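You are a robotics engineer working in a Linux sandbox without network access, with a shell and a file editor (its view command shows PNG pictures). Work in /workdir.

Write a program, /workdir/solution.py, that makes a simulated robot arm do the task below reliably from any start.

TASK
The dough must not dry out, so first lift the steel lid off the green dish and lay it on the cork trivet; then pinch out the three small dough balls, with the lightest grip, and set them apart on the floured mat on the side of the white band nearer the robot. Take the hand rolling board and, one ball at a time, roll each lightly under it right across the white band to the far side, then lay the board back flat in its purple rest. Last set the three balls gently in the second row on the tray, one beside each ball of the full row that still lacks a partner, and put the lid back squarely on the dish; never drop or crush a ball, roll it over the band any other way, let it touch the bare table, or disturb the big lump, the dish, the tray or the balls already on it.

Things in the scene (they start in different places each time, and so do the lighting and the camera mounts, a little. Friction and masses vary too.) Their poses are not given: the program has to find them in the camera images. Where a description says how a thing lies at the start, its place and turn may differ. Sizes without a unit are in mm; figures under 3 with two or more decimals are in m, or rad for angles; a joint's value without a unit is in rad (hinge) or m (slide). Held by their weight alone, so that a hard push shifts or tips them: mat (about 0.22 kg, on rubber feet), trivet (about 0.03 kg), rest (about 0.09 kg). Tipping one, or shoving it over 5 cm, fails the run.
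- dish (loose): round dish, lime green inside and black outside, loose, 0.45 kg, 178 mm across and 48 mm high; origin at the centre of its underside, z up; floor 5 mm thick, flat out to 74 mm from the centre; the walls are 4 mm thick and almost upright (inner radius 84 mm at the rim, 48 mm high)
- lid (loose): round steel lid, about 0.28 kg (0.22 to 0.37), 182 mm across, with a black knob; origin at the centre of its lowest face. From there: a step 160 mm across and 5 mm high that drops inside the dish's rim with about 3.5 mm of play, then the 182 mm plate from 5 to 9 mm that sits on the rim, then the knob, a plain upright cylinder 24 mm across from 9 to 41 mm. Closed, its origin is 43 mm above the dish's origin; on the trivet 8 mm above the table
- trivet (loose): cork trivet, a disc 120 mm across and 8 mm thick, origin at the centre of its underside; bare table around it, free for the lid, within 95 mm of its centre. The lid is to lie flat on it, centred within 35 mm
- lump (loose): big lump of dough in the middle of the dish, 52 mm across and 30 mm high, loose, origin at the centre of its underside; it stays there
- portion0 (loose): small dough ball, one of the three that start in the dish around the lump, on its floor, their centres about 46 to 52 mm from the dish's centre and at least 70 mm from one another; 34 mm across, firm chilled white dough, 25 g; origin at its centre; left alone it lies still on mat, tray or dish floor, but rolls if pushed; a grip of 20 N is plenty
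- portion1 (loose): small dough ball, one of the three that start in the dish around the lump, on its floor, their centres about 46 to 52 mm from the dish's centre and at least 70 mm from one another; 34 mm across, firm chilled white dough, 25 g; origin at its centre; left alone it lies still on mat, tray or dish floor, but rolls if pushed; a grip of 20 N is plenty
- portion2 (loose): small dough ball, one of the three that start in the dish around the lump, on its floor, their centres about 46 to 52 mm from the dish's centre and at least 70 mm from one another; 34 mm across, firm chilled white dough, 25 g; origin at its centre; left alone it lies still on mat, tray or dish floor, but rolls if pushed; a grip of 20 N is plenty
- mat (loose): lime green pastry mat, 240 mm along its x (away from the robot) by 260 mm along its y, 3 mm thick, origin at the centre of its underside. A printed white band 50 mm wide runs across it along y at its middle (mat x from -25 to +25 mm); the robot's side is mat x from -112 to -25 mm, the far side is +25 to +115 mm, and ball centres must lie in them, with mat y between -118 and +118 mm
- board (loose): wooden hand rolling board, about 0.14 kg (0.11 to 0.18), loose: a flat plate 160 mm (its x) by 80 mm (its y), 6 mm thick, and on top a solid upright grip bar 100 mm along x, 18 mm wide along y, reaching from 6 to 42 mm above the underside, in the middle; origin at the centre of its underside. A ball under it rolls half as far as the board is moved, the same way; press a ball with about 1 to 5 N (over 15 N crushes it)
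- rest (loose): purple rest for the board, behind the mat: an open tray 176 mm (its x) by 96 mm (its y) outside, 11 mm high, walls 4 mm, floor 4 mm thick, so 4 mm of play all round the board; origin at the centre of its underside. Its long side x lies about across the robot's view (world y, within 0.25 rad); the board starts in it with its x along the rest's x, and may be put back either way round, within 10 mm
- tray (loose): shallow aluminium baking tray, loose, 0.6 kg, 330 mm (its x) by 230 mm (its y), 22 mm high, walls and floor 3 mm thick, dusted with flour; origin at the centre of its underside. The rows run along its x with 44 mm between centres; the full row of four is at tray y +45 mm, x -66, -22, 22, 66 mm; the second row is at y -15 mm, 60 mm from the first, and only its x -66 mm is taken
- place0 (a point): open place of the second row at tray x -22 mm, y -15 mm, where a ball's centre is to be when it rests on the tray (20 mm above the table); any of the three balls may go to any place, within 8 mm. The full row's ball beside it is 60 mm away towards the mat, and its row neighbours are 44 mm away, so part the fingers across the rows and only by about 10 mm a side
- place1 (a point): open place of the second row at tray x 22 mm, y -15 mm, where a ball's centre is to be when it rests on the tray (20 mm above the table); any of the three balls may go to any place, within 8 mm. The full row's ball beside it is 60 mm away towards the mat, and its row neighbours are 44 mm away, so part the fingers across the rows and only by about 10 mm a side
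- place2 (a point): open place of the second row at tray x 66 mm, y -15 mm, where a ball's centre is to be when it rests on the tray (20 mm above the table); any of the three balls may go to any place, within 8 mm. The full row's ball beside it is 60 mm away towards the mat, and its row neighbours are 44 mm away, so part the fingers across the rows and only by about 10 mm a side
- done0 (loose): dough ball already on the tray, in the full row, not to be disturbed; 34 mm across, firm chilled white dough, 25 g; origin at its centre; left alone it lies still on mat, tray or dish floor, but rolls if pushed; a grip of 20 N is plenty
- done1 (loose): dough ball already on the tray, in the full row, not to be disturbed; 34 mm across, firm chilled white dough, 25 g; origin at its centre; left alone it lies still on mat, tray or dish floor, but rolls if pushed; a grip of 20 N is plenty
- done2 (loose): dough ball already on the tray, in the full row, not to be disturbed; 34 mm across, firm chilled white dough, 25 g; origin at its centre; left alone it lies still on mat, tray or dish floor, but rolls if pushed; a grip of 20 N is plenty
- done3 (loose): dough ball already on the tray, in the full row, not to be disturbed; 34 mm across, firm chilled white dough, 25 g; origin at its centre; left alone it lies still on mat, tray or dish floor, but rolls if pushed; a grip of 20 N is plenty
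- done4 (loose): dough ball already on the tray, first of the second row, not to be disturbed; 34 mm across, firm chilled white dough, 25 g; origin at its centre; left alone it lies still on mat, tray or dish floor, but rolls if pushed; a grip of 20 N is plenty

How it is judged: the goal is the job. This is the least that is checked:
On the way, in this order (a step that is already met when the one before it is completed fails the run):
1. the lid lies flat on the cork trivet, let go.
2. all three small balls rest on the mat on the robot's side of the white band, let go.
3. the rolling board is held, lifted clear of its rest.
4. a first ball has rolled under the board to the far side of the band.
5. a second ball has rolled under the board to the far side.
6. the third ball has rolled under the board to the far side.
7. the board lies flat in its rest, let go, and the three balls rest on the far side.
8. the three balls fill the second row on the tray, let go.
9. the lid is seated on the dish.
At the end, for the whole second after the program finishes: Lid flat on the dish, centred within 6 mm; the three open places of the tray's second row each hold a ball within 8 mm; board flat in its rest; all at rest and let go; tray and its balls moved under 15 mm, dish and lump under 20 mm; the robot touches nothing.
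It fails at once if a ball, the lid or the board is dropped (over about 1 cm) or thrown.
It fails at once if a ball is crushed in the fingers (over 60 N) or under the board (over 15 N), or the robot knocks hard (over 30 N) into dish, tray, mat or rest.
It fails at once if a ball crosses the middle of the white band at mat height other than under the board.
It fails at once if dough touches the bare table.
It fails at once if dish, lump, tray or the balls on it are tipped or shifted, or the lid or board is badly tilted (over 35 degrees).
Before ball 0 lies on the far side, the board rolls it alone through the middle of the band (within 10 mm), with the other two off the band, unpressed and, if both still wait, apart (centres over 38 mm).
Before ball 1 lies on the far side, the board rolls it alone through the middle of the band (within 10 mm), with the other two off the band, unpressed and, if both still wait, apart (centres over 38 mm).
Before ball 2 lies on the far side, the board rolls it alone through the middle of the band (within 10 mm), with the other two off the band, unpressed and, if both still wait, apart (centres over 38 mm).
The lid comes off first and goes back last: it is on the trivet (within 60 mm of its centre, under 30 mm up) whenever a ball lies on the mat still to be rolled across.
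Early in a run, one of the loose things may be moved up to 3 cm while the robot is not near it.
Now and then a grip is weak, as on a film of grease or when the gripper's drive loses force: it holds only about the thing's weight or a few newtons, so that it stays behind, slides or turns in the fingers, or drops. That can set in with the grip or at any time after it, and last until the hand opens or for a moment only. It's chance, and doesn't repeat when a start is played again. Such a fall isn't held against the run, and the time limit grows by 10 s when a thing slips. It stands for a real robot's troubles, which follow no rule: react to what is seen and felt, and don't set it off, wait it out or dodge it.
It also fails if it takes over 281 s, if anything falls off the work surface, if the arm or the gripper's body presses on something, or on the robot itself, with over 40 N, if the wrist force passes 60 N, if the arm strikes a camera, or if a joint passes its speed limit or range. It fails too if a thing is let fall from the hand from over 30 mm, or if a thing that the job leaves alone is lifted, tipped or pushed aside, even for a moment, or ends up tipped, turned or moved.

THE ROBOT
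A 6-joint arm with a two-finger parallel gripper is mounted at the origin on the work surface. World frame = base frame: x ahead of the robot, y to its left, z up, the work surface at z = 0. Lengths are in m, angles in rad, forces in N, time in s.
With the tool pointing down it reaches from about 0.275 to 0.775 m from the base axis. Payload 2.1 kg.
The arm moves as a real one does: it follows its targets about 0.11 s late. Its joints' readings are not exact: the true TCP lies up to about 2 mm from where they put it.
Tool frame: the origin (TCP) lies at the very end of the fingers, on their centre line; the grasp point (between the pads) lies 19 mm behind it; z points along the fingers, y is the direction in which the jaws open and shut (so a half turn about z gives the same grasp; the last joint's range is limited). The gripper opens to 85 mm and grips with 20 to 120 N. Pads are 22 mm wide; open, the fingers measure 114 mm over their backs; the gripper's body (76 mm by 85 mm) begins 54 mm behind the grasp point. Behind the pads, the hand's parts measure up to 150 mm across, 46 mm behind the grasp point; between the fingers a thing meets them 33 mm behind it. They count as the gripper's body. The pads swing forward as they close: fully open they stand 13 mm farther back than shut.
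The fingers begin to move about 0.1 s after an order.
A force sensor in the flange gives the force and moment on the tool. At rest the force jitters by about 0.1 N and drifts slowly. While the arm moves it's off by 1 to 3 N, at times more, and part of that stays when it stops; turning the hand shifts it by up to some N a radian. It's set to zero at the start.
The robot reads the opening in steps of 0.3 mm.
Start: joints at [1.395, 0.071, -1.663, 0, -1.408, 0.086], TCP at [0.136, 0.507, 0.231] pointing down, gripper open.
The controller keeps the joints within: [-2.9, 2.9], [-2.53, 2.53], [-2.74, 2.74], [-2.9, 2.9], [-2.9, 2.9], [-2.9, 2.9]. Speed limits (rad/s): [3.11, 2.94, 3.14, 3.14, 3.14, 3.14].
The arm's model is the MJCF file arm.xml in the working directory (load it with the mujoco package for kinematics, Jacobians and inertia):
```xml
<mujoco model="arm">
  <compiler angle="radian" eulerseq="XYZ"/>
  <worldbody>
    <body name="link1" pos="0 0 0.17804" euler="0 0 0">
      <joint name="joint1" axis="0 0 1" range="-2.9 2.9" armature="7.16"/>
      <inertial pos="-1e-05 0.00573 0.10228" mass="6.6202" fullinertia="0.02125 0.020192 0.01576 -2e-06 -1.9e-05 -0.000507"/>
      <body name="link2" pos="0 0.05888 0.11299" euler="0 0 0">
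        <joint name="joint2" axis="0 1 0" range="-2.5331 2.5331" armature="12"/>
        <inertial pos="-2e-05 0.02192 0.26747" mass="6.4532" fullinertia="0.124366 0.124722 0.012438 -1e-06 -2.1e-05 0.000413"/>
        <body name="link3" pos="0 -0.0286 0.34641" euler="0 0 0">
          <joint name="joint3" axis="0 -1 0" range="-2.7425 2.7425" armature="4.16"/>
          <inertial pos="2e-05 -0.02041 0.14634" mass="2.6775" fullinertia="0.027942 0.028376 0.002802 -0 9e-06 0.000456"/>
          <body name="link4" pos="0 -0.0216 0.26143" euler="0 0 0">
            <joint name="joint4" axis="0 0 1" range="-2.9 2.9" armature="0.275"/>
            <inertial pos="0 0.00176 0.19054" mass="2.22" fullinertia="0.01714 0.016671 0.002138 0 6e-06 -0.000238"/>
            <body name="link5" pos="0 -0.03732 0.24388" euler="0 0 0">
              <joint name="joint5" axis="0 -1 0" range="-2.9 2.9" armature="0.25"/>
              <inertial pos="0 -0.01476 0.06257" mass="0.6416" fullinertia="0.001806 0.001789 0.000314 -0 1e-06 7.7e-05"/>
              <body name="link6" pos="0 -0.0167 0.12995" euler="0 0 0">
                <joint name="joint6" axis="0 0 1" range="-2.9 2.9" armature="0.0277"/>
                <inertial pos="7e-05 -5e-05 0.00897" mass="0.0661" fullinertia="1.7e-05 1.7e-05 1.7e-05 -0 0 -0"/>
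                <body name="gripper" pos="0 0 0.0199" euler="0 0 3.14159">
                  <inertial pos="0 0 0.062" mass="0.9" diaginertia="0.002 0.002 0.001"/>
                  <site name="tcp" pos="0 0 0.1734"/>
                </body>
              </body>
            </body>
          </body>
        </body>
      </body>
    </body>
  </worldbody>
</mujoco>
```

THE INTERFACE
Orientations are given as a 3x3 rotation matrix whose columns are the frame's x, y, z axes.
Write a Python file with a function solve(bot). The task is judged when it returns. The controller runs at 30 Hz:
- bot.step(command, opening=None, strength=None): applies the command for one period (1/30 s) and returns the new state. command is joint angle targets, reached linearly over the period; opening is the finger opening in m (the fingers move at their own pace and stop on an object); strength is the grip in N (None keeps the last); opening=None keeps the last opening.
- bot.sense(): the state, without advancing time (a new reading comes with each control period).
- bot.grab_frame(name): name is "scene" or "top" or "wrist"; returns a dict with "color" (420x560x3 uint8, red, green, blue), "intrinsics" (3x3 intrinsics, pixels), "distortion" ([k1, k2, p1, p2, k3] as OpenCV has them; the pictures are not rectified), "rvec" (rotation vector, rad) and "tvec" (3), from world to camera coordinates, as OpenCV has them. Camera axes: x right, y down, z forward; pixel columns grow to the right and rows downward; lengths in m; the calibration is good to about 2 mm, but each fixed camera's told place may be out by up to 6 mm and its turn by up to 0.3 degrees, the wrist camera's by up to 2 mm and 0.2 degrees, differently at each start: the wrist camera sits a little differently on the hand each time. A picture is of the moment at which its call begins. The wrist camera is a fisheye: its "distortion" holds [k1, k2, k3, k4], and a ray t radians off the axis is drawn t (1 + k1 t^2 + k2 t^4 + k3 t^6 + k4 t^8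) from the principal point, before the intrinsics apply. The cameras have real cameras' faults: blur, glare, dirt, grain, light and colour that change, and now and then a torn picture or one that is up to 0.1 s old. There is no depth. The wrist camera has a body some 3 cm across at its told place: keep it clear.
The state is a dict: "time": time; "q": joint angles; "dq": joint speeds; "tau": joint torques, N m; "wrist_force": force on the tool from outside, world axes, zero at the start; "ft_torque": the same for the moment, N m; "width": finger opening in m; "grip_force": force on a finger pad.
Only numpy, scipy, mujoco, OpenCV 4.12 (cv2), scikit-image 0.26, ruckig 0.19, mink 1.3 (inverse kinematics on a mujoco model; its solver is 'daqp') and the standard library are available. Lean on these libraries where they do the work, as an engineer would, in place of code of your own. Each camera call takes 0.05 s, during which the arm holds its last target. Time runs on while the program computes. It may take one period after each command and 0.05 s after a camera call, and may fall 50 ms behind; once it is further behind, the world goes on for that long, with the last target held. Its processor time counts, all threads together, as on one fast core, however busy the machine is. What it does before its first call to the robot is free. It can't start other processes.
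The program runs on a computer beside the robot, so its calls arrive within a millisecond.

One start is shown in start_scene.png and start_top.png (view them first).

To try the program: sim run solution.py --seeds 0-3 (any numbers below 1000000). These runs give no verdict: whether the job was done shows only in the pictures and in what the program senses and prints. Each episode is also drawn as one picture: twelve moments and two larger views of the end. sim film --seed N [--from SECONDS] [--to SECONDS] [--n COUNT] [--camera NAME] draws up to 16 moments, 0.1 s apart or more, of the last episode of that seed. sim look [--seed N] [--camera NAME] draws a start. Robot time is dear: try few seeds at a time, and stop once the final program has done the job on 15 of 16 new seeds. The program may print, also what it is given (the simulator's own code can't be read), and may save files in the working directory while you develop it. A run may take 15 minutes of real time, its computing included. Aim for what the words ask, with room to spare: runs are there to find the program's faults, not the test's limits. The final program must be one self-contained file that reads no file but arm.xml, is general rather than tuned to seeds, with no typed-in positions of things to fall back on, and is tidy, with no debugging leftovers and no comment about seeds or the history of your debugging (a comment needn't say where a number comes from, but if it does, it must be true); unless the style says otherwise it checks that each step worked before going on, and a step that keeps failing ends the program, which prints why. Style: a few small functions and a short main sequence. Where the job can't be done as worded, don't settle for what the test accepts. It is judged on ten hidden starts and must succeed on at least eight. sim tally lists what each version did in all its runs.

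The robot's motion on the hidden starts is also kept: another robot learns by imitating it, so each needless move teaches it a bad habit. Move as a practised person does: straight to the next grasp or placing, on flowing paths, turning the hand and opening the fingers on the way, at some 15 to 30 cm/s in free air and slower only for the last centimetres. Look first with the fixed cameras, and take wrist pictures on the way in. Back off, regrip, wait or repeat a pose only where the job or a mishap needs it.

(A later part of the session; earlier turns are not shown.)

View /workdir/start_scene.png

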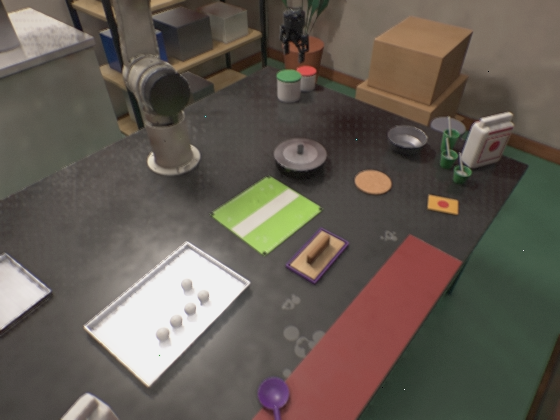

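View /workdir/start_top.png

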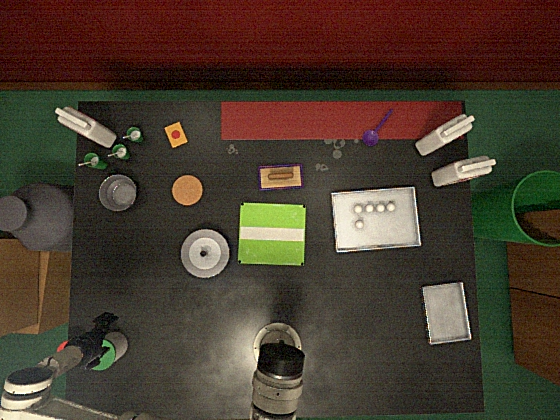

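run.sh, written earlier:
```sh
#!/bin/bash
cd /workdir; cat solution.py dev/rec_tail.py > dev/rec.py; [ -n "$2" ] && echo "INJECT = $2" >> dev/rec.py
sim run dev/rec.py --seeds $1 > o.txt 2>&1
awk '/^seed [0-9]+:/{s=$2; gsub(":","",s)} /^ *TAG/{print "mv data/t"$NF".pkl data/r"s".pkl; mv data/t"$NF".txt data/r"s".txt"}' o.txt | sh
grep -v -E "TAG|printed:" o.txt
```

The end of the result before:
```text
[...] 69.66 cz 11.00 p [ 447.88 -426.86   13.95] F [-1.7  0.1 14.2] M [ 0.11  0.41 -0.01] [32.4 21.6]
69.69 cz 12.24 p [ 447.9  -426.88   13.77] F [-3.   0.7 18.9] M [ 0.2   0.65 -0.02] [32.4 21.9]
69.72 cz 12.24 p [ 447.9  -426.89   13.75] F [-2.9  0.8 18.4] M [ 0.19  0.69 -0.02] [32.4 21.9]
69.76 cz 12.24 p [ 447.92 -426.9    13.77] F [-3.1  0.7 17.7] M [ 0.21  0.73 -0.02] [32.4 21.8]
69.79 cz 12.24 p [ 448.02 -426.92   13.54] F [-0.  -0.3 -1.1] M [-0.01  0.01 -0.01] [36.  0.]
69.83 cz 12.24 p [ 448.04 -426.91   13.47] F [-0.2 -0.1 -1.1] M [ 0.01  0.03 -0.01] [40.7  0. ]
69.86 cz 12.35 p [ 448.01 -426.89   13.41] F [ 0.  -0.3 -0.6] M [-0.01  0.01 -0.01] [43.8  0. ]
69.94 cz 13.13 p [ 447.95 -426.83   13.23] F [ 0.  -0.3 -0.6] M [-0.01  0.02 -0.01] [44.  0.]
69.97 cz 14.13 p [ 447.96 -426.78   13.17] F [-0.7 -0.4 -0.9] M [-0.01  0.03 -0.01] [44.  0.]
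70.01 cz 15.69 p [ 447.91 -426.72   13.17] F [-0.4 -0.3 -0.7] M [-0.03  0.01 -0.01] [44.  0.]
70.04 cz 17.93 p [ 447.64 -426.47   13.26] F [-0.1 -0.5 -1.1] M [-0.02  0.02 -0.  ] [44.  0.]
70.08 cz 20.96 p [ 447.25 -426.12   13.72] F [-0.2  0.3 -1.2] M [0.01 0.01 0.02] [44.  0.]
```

```bash
cd /workdir && python3 - <<'EOF'
import sys; sys.path.insert(0,'dev')
from ed import Ed
e=Ed()
e.rep('''        self.strokes, self.forces = [], deque([0.0], maxlen=30)
''','''        self.faltered = False  # set when the grip has weakened, so that the thing held may hang lower
        self.strokes, self.forces = [], deque([0.0], maxlen=30)
''')
e.rep('''        if self.held and self.state["width"] < self.held.grip.width - 0.008:
''','''        self.faltered = bool(self.held) and (self.faltered or self.state["grip_force"] < PINCH.strength / 2)
        if self.held and self.state["width"] < self.held.grip.width - 0.008:
''')
e.rep('''        above = max(arm.goal.z - floor - 0.001, 0)
''','''        above = max(arm.goal.z - floor - (0.009 if arm.faltered else 0.001), 0)
''')
e.save()
EOF
awk 'length>120{print FILENAME": "FNR}' solution.py
python3 - <<'EOF'
import pickle,numpy as np
for r in (100,101,103,14,8,5):
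    log,st=pickle.load(open(f'/workdir/data/r{r}.pkl','rb'))
    L=[l.split() for l in open(f'/workdir/data/r{r}.txt') if 'GRASP' in l]
    T=np.array([s[1]['time'] for s in st]); G=np.array([s[1]['grip_force'] for s in st])
    print(r,[round(float(G[(T>=float(l[0])-0.04)&(T<float(l[0])+.1)].min())) for l in L])
EOF
md5sum solution.py; sim run solution.py --seeds 200-203
```

```text
100 [22, 20, 20, 20, 23, 20, 20, 20, 20, 22]
101 [22, 20, 20, 20, 24, 22, 20, 20, 20, 20, 22]
103 [22, 20, 20, 20, 20, 22, 20, 20, 20, 20, 23]
14 [22, 23, 20, 20, 20, 21, 23, 23, 20, 20, 20, 23, 22, 22]
8 [22, 20, 20, 20, 23, 20, 20, 20, 22]
5 [22, 20, 20, 20, 23, 20, 20, 20, 23]
61c87519f442a54b66ff27bbdf301429  solution.py
seed 200: ran (73.37 s, 0.35 s of it while the program computed)
  peaks (forces smoothed over 0.04 s; joint_speed as a share of its limit): {'wrist_N': 6.31, 'joint_speed': 0.58}
  printed:
    Done.
seed 201: ran (71.98 s, 0.32 s of it while the program computed)
  peaks (forces smoothed over 0.04 s; joint_speed as a share of its limit): {'wrist_N': 6.54, 'joint_speed': 0.64}
  printed:
    Done.
seed 202: ran (83.49 s, 0.59 s of it while the program computed)
  peaks (forces smoothed over 0.04 s; joint_speed as a share of its limit): {'wrist_N': 6.55, 'joint_speed': 0.62}
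  printed:
    ball_to_mat: the wrist camera does not show the ball clearly
    roll_balls: the board slipped out of the fingers
    Done.
seed 203: ran (79.37 s, 0.33 s of it while the program computed)
  peaks (forces smoothed over 0.04 s; joint_speed as a share of its limit): {'wrist_N': 13.39, 'joint_speed': 0.58}
  printed:
    ball_to_mat: the ball slipped out of the fingers
    Done.
seed 200 drawn, picture: /workdir/pics/film_51_200.png
seed 201 drawn, picture: /workdir/pics/film_51_201.png
seed 202 drawn, picture: /workdir/pics/film_51_202.png
seed 203 drawn, picture: /workdir/pics/film_51_203.png
4 run
```

View /workdir/pics/film_51_200.png

View /workdir/pics/film_51_201.png

View /workdir/pics/film_51_202.png

View /workdir/pics/film_51_203.png

```bash
cd /workdir && sim film --seed 202 --from 6 --to 26 --n 16 --camera wrist; sim film --seed 203 --from 6 --to 30 --n 16 --camera wrist
```

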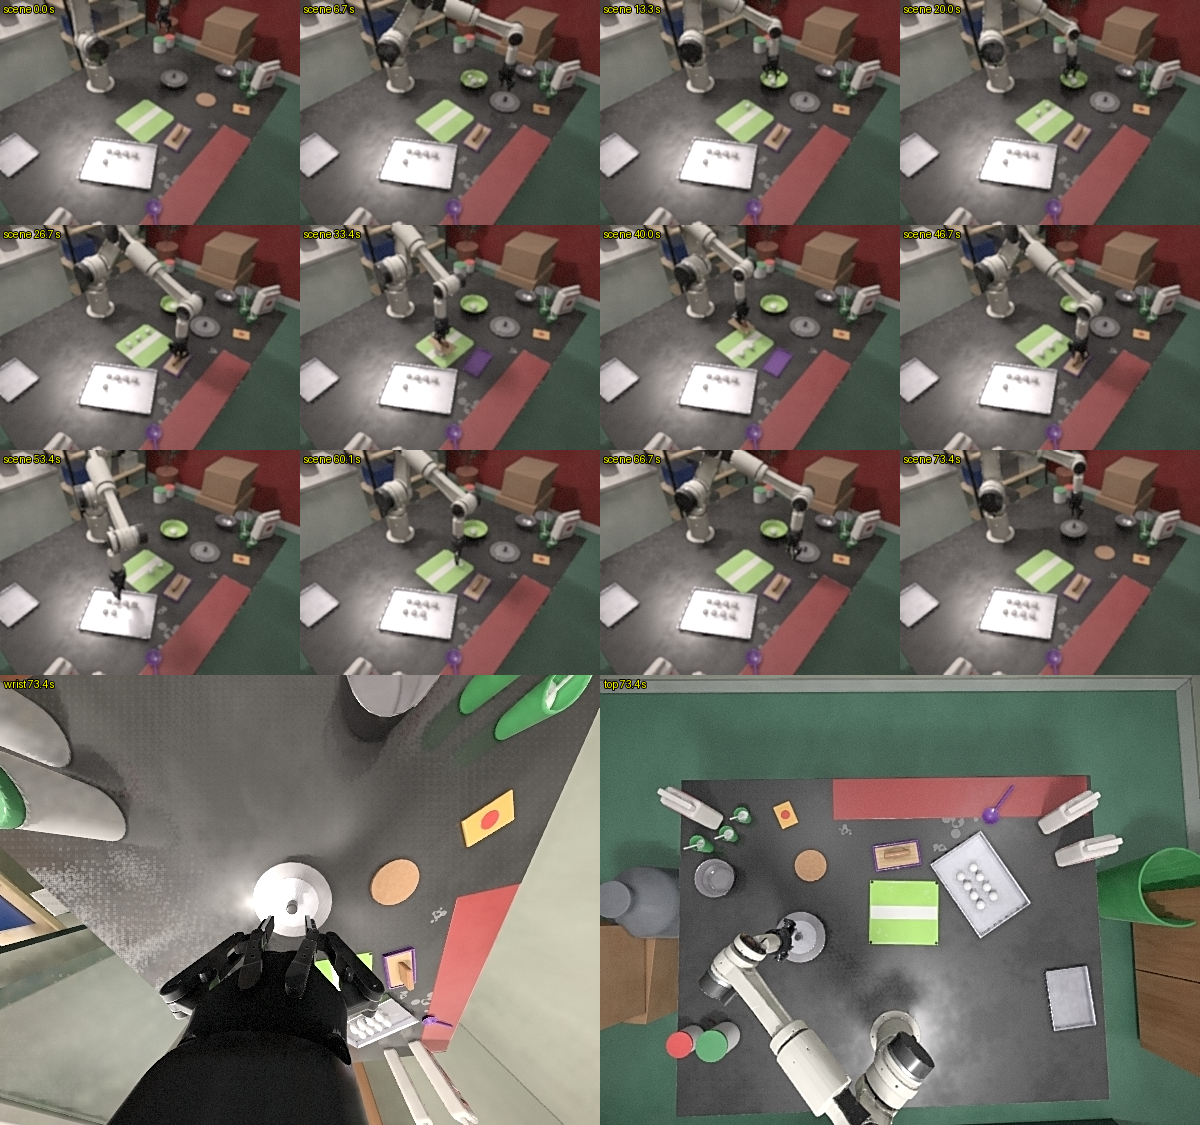

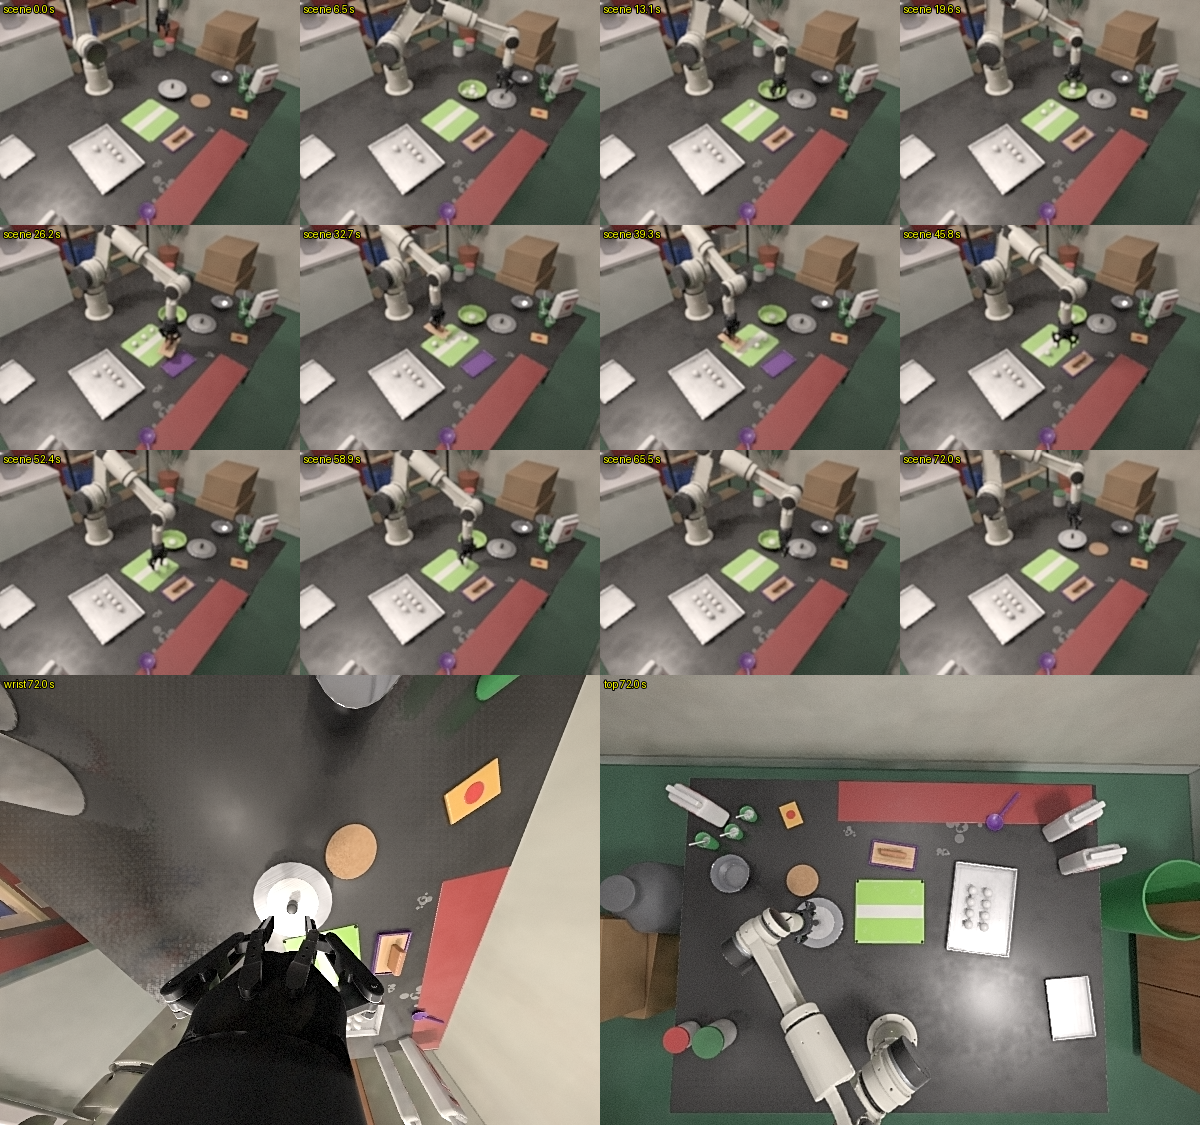

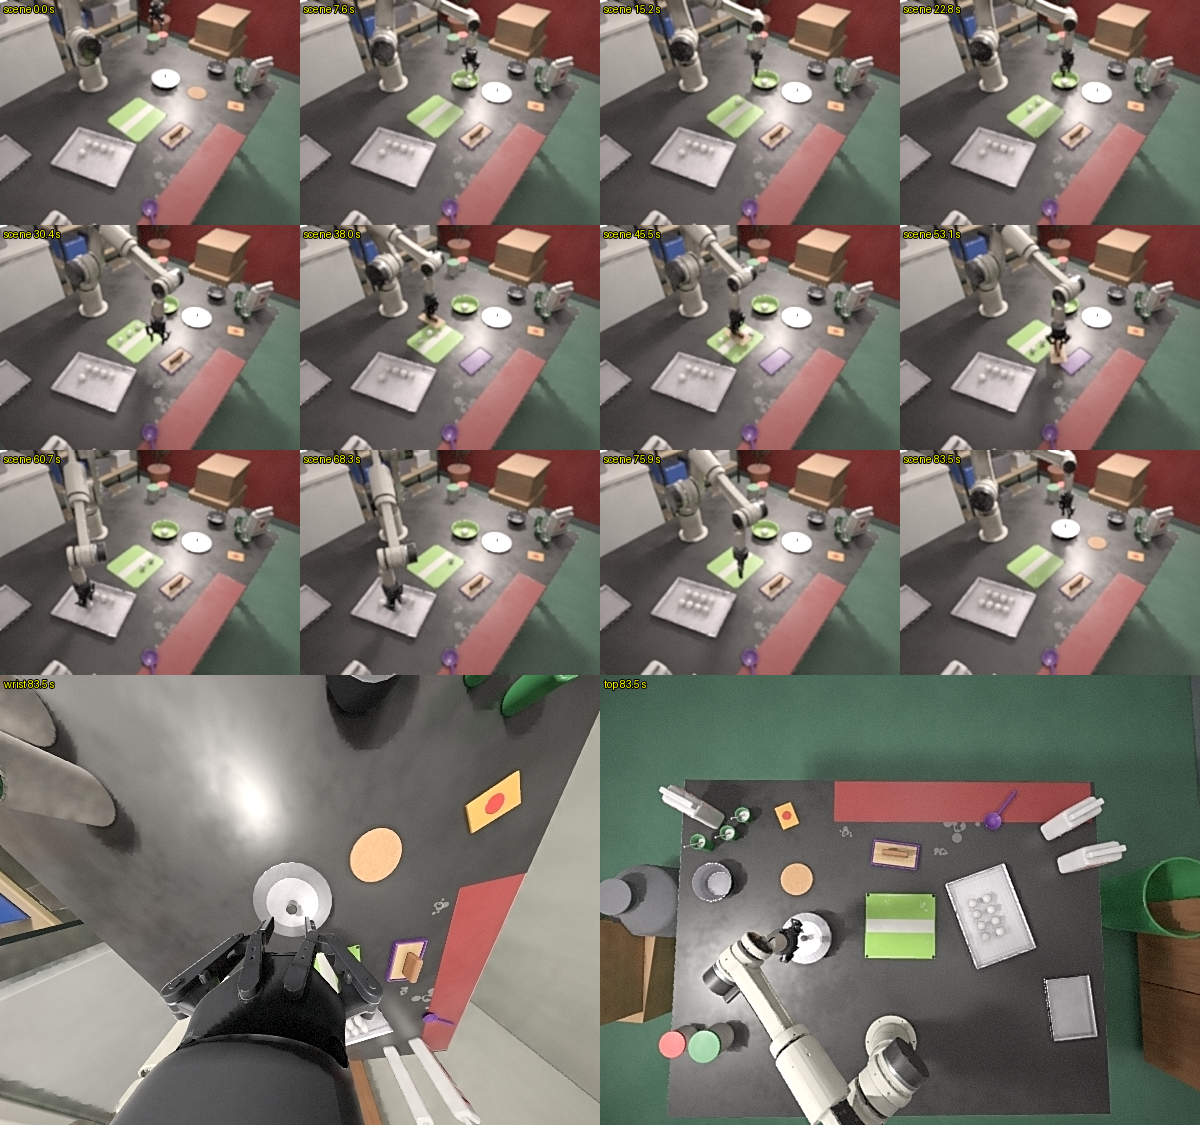

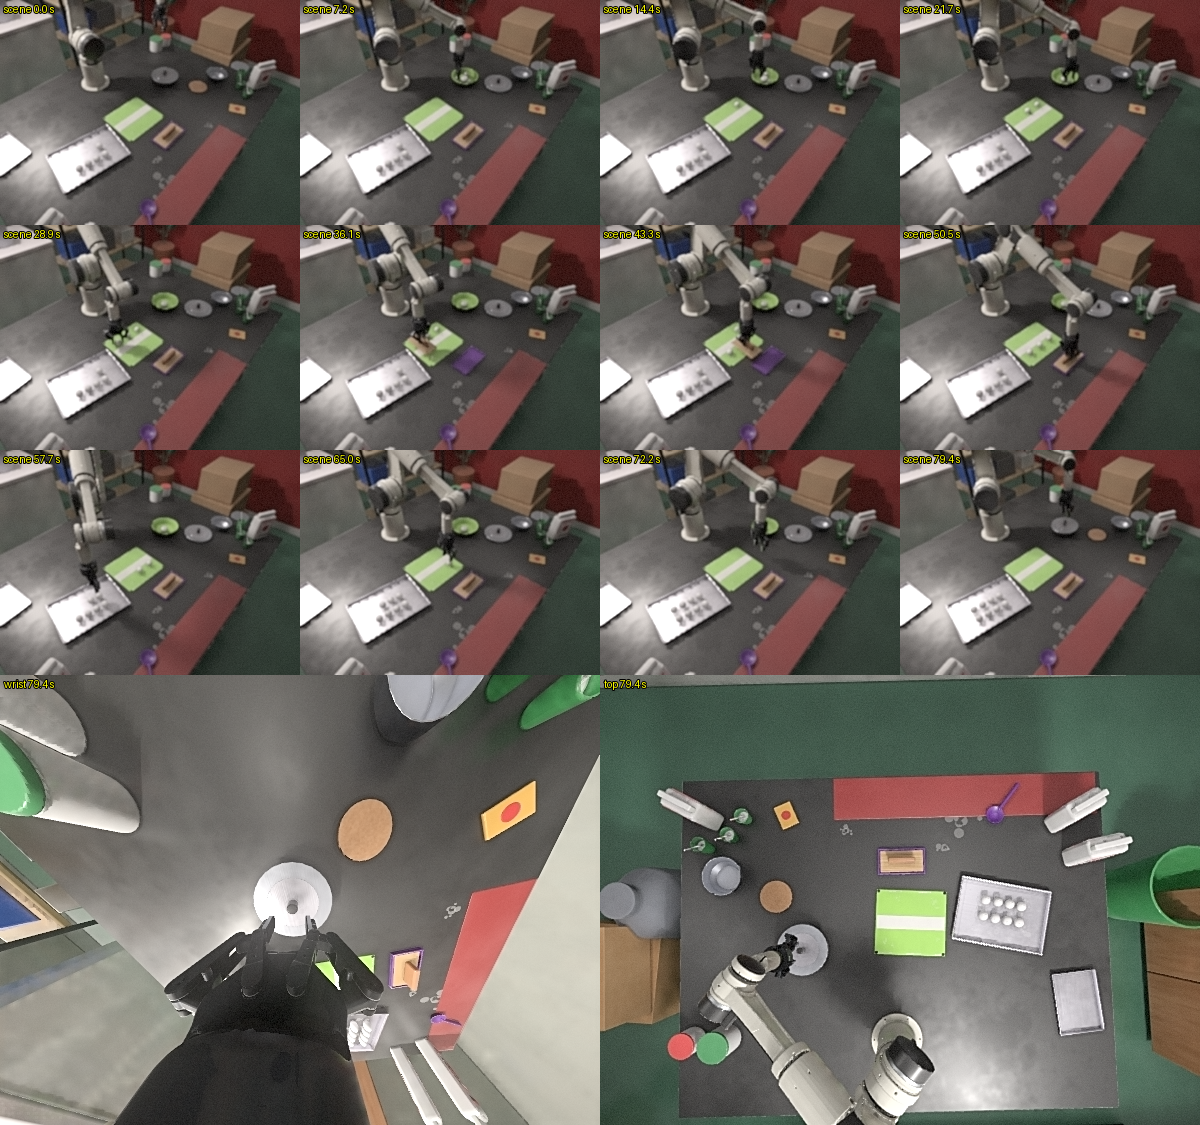

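```text
picture: /workdir/pics/part_4_202.png
picture: /workdir/pics/part_5_203.png
```

View /workdir/pics/part_4_202.png

View /workdir/pics/part_5_203.png

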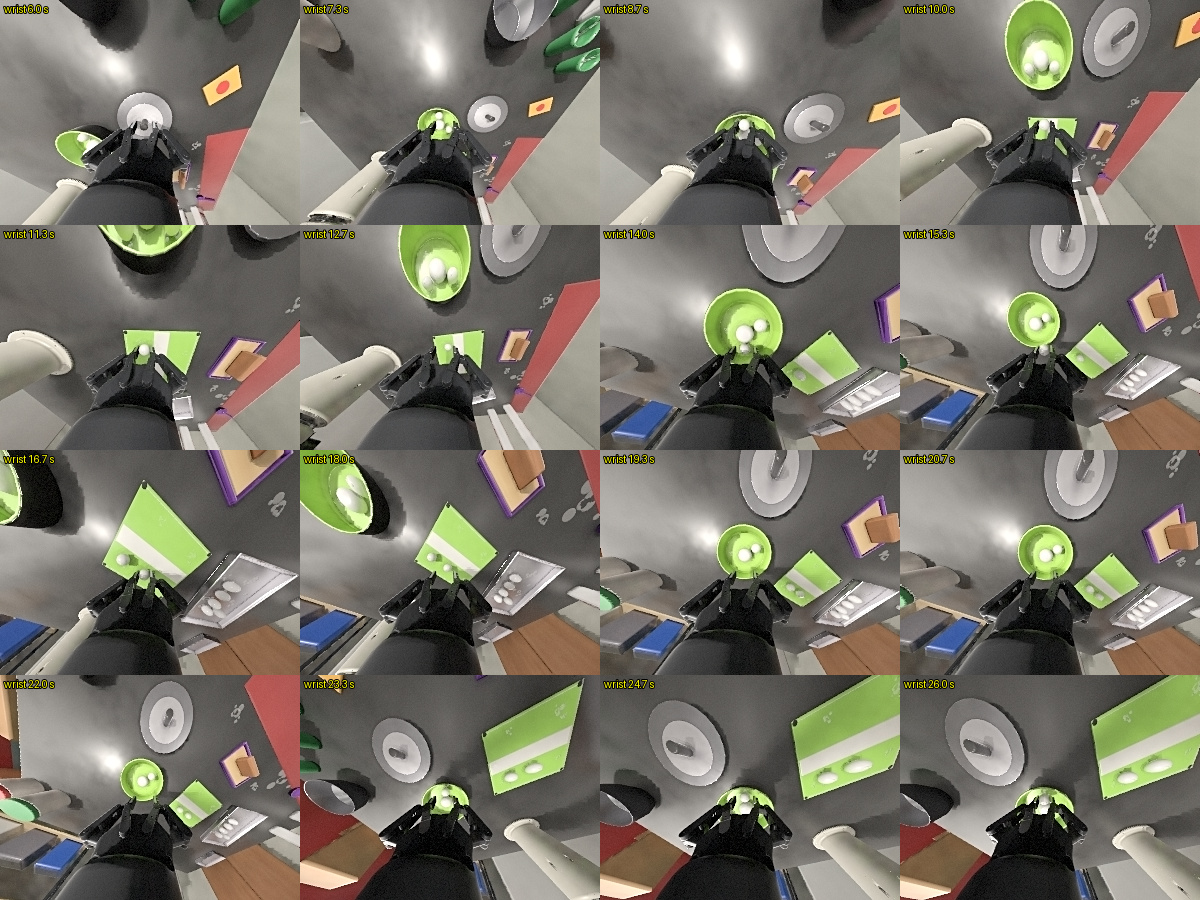

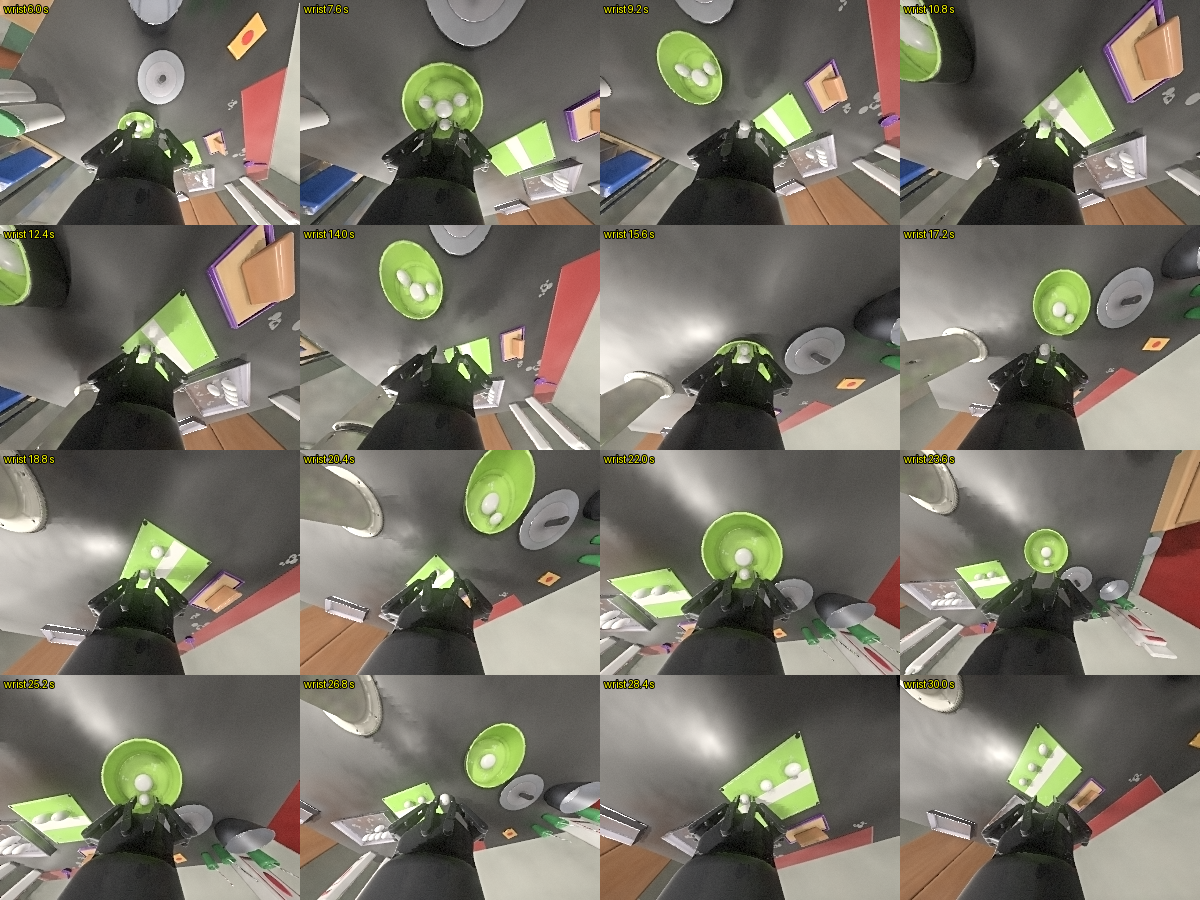

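```bash
cd /workdir && dev/run.sh 202; sed -n '/CONFIRM lid/,/GRASP board/p' data/r202.txt | grep -v -E "spot (mat|dish)" | head -80; cat dev/showt.py
```

```text
seed 202: ran (80.77 s, 0.78 s of it while the program computed)
  peaks (forces smoothed over 0.04 s; joint_speed as a share of its limit): {'wrist_N': 6.62, 'joint_speed': 0.64}
    ball_to_mat: the wrist camera does not show the ball clearly [t=20.2]
    Done.
seed 202 drawn, picture: /workdir/pics/film_52_202.png
1 run
    5.91 CONFIRM lid 0.2
    6.08 search 382+294j yaw 0.00 z 0.000 score 0.77
    6.08 search 376+354j yaw 0.00 z 0.022 score 0.78
    6.08 search 334+276j yaw 0.00 z 0.022 score 0.75
    6.08 search 421+282j yaw 0.00 z 0.022 score 0.69
    6.66 spot ball    376.4  316.0 yaw -0.000 off 55.9 dz   0.0 q 0.86 d 0.25 hyaw 1.34  
    6.66 spot ball    376.5  356.4 yaw -0.000 off  2.0 dz  -0.0 q 0.86 d 0.24 hyaw 1.34  
    7.08 spot ball    370.7  313.9 yaw -0.000 off 52.4 dz   0.0 q 0.62 d 0.16 hyaw 1.51  
    7.08 spot ball    373.1  313.6 yaw -0.000 off  4.0 dz   0.0 q 0.69 d 0.16 hyaw 1.51  
    7.08 spot ball    375.5  355.0 yaw -0.000 off  1.7 dz  -0.0 q 0.91 d 0.13 hyaw 1.51  
    8.03 spot ball    375.2  353.4 yaw -0.000 off  1.6 dz  -0.0 q 1.00 d 0.08 hyaw 1.62  
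    8.28 GRASP ball w 32.4 yaw 1.62
    9.54 spot ball    337.7  277.7 yaw -0.000 off  3.8 dz  -0.0 q 0.84 d 0.06 hyaw 1.62  
    9.54 spot ball    337.7  277.6 yaw -0.000 off 50.4 dz  -0.0 q 0.84 d 0.06 hyaw 1.62  
    9.96 spot ball    338.8  276.2 yaw  0.000 off  1.8 dz  -0.0 q 0.78 d 0.11 hyaw 1.62  
    9.96 spot ball    338.8  276.2 yaw -0.000 off  1.8 dz  -0.0 q 0.78 d 0.11 hyaw 1.62  
   10.14 spot ball    341.4  278.8 yaw  0.000 off  3.6 dz  -0.0 q 0.45 d 0.15 hyaw 1.62  NONE
   10.14 spot ball    341.2  279.2 yaw -0.000 off  3.8 dz  -0.0 q 0.45 d 0.15 hyaw 1.62  NONE
   11.62 TOUCH ball gap 0.6 offset -1.6+0.0j 11.0
   11.82 spot ball    366.8   41.5 yaw -0.000 off  1.1 dz  -0.0 q 1.00 d 0.08 hyaw 1.62  
   11.82 CONFIRM ball 1.1
   12.64 spot ball    340.8  280.9 yaw -0.000 off  5.1 dz  -0.0 q 0.42 d 0.13 hyaw 1.44  NONE
   12.64 spot ball    335.5  292.8 yaw -0.000 off 16.9 dz  -0.0 q 0.42 d 0.14 hyaw 1.44  NONE
   13.06 spot ball    337.3  279.7 yaw -0.000 off  3.8 dz  -0.0 q 0.84 d 0.07 hyaw 0.96  
   13.06 spot ball    337.3  279.7 yaw  0.000 off  3.8 dz  -0.0 q 0.84 d 0.07 hyaw 0.96  
   14.01 spot ball    336.4  278.0 yaw  0.000 off  2.0 dz  -0.0 q 0.71 d 0.08 hyaw 0.63  
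   14.26 GRASP ball w 32.4 yaw 0.63
   15.46 spot ball    365.0   44.7 yaw -0.000 off  3.7 dz  -0.0 q 1.00 d 0.17 hyaw 0.63  
   15.46 spot ball    368.9  300.9 yaw -0.000 off 38.0 dz   0.0 q 0.53 d 0.11 hyaw 0.63  
   15.88 spot ball    366.3   43.8 yaw -0.000 off  1.6 dz  -0.0 q 1.00 d 0.08 hyaw 0.63  
   15.88 spot ball    356.6  256.1 yaw -0.000 off 30.5 dz  -0.0 q 0.30 d 0.19 hyaw 0.63  NONE
   17.09 TOUCH ball gap 0.5 offset -1.8+0.0j 11.0
   17.29 spot ball    365.0  -31.2 yaw  0.000 off  1.0 dz  -0.0 q 0.99 d 0.08 hyaw 0.63  
   17.29 CONFIRM ball 1.0
   18.38 spot ball    338.6  283.2 yaw -0.000 off  3.7 dz   0.0 q 0.35 d 0.20 hyaw 0.57  NONE
   18.79 spot ball    368.6  305.9 yaw -0.000 off 40.8 dz   0.0 q 0.38 d 0.09 hyaw 0.56  NONE
   18.98 spot ball    367.6  301.6 yaw -0.000 off 37.3 dz   0.0 q 0.34 d 0.06 hyaw 0.59  NONE
   19.19 spot ball    374.9  312.9 yaw -0.000 off 50.1 dz   0.0 q 0.25 d 0.04 hyaw 0.58  NONE
   19.38 spot ball    371.5  311.8 yaw -0.000 off 46.9 dz   0.0 q 0.25 d 0.04 hyaw 0.58  NONE
   19.59 spot ball    335.5  276.7 yaw -0.000 off  3.6 dz   0.0 q 0.33 d 0.09 hyaw 0.58  NONE
   19.77 spot ball    369.0  310.3 yaw -0.000 off 44.0 dz   0.0 q 0.22 d 0.05 hyaw 0.58  NONE
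   19.99 spot ball    335.5  276.8 yaw -0.000 off  3.4 dz  -0.0 q 0.31 d 0.09 hyaw 0.58  NONE
   20.18 spot ball    373.5  312.6 yaw -0.000 off 48.9 dz   0.0 q 0.22 d 0.04 hyaw 0.58  NONE
ball_to_mat: the wrist camera does not show the ball clearly [t=20.2]
   21.39 spot ball    370.7  297.7 yaw -0.000 off 37.8 dz   0.0 q 0.25 d 0.05 hyaw 0.58  NONE
   21.39 search 418+286j yaw -0.00 z 0.020 score 0.79
   21.39 search 424-104j yaw -0.00 z 0.020 score 0.16
   21.57 spot ball    417.4  285.2 yaw -0.000 off  1.1 dz  -0.0 q 1.00 d 0.03 hyaw 0.58  
   21.76 spot ball    417.5  285.2 yaw -0.000 off  0.1 dz  -0.0 q 0.94 d 0.02 hyaw 0.58  
   22.27 spot ball    418.1  285.5 yaw -0.000 off  0.6 dz  -0.0 q 0.91 d 0.05 hyaw 0.49  
   22.69 spot ball    418.2  286.3 yaw -0.000 off  0.8 dz  -0.0 q 0.84 d 0.07 hyaw -0.05  
   25.21 spot ball    417.5  287.3 yaw -0.000 off  1.2 dz  -0.0 q 0.77 d 0.08 hyaw -0.47  
   25.46 GRASP ball w 32.4 yaw -0.47
   26.96 spot ball    366.8   45.3 yaw -0.000 off  1.6 dz  -0.0 q 1.00 d 0.09 hyaw -0.47  
   26.96 spot ball    364.3  -28.7 yaw  0.000 off  2.5 dz  -0.0 q 1.00 d 0.11 hyaw -0.47  
   27.38 spot ball    367.0   46.6 yaw -0.000 off  1.3 dz  -0.0 q 0.60 d 0.14 hyaw -0.47  
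   27.38 spot ball    366.0  -28.7 yaw  0.000 off  1.7 dz  -0.0 q 0.76 d 0.09 hyaw -0.47  
   28.56 TOUCH ball gap 0.7 offset -1.1+0.0j 11.0
   28.76 spot ball    367.4 -107.0 yaw -0.000 off  2.2 dz  -0.0 q 1.00 d 0.08 hyaw -0.47  
   28.76 CONFIRM ball 2.2
   29.94 spot rest    689.3  -14.8 yaw  1.429 off  5.2 dz  -0.0 q 0.83 d 0.21 hyaw -1.01  
   29.94 spot board   688.6  -13.5 yaw  1.443 off  6.7 dz  -0.0 q 0.94 d 0.21 hyaw -1.01  
   30.32 spot rest    689.8  -13.1 yaw  1.435 off  1.8 dz   0.0 q 0.95 d 0.14 hyaw -1.39  
   30.32 spot board   688.7  -11.5 yaw  1.443 off  1.9 dz  -0.0 q 0.93 d 0.14 hyaw -1.39  
   31.24 spot board   689.8  -11.8 yaw  1.433 off  1.1 dz  -0.0 q 0.94 d 0.08 hyaw -1.70  
   31.62 spot rest    690.1  -13.4 yaw  1.432 off  0.4 dz  -0.0 q 1.00 d 0.08 hyaw -1.70  
   31.62 spot board   689.1  -11.8 yaw  1.439 off  0.2 dz  -0.0 q 1.00 d 0.08 hyaw -1.70  
   31.62 spot board   689.7  -10.8 yaw  1.441 off  1.2 dz  -4.5 q 1.00 d 0.08 hyaw -1.70 free 
   31.62 GRASP board w 17.2 yaw -1.70
   78.09 CONFIRM lid 0.4
Done.
import pickle,sys,cv2,numpy as np
log,st=pickle.load(open(f'data/r{sys.argv[1]}.pkl','rb'))
for n,s,f in log:
    if f['color'].ndim<3: f['color']=cv2.imdecode(f['color'],1)
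T=np.array([s['time'] for n,s,f in log])
im=[]
for a in sys.argv[2].split(','):
    i=abs(T-float(a)).argmin(); x=log[i][2]['color'][:,:,::-1].copy()
    if log[i][0]=='wrist': x=cv2.resize(x[50:365,70:490],(560,420),interpolation=cv2.INTER_CUBIC)
    cv2.putText(x,f'{T[i]:.2f}',(5,20),0,.6,(0,0,255),2); im.append(x)
while len(im)%3: im.append(im[0]*0)
cv2.imwrite('m.png',np.vstack([np.hstack(im[i:i+3]) for i in range(0,len(im),3)]))
```

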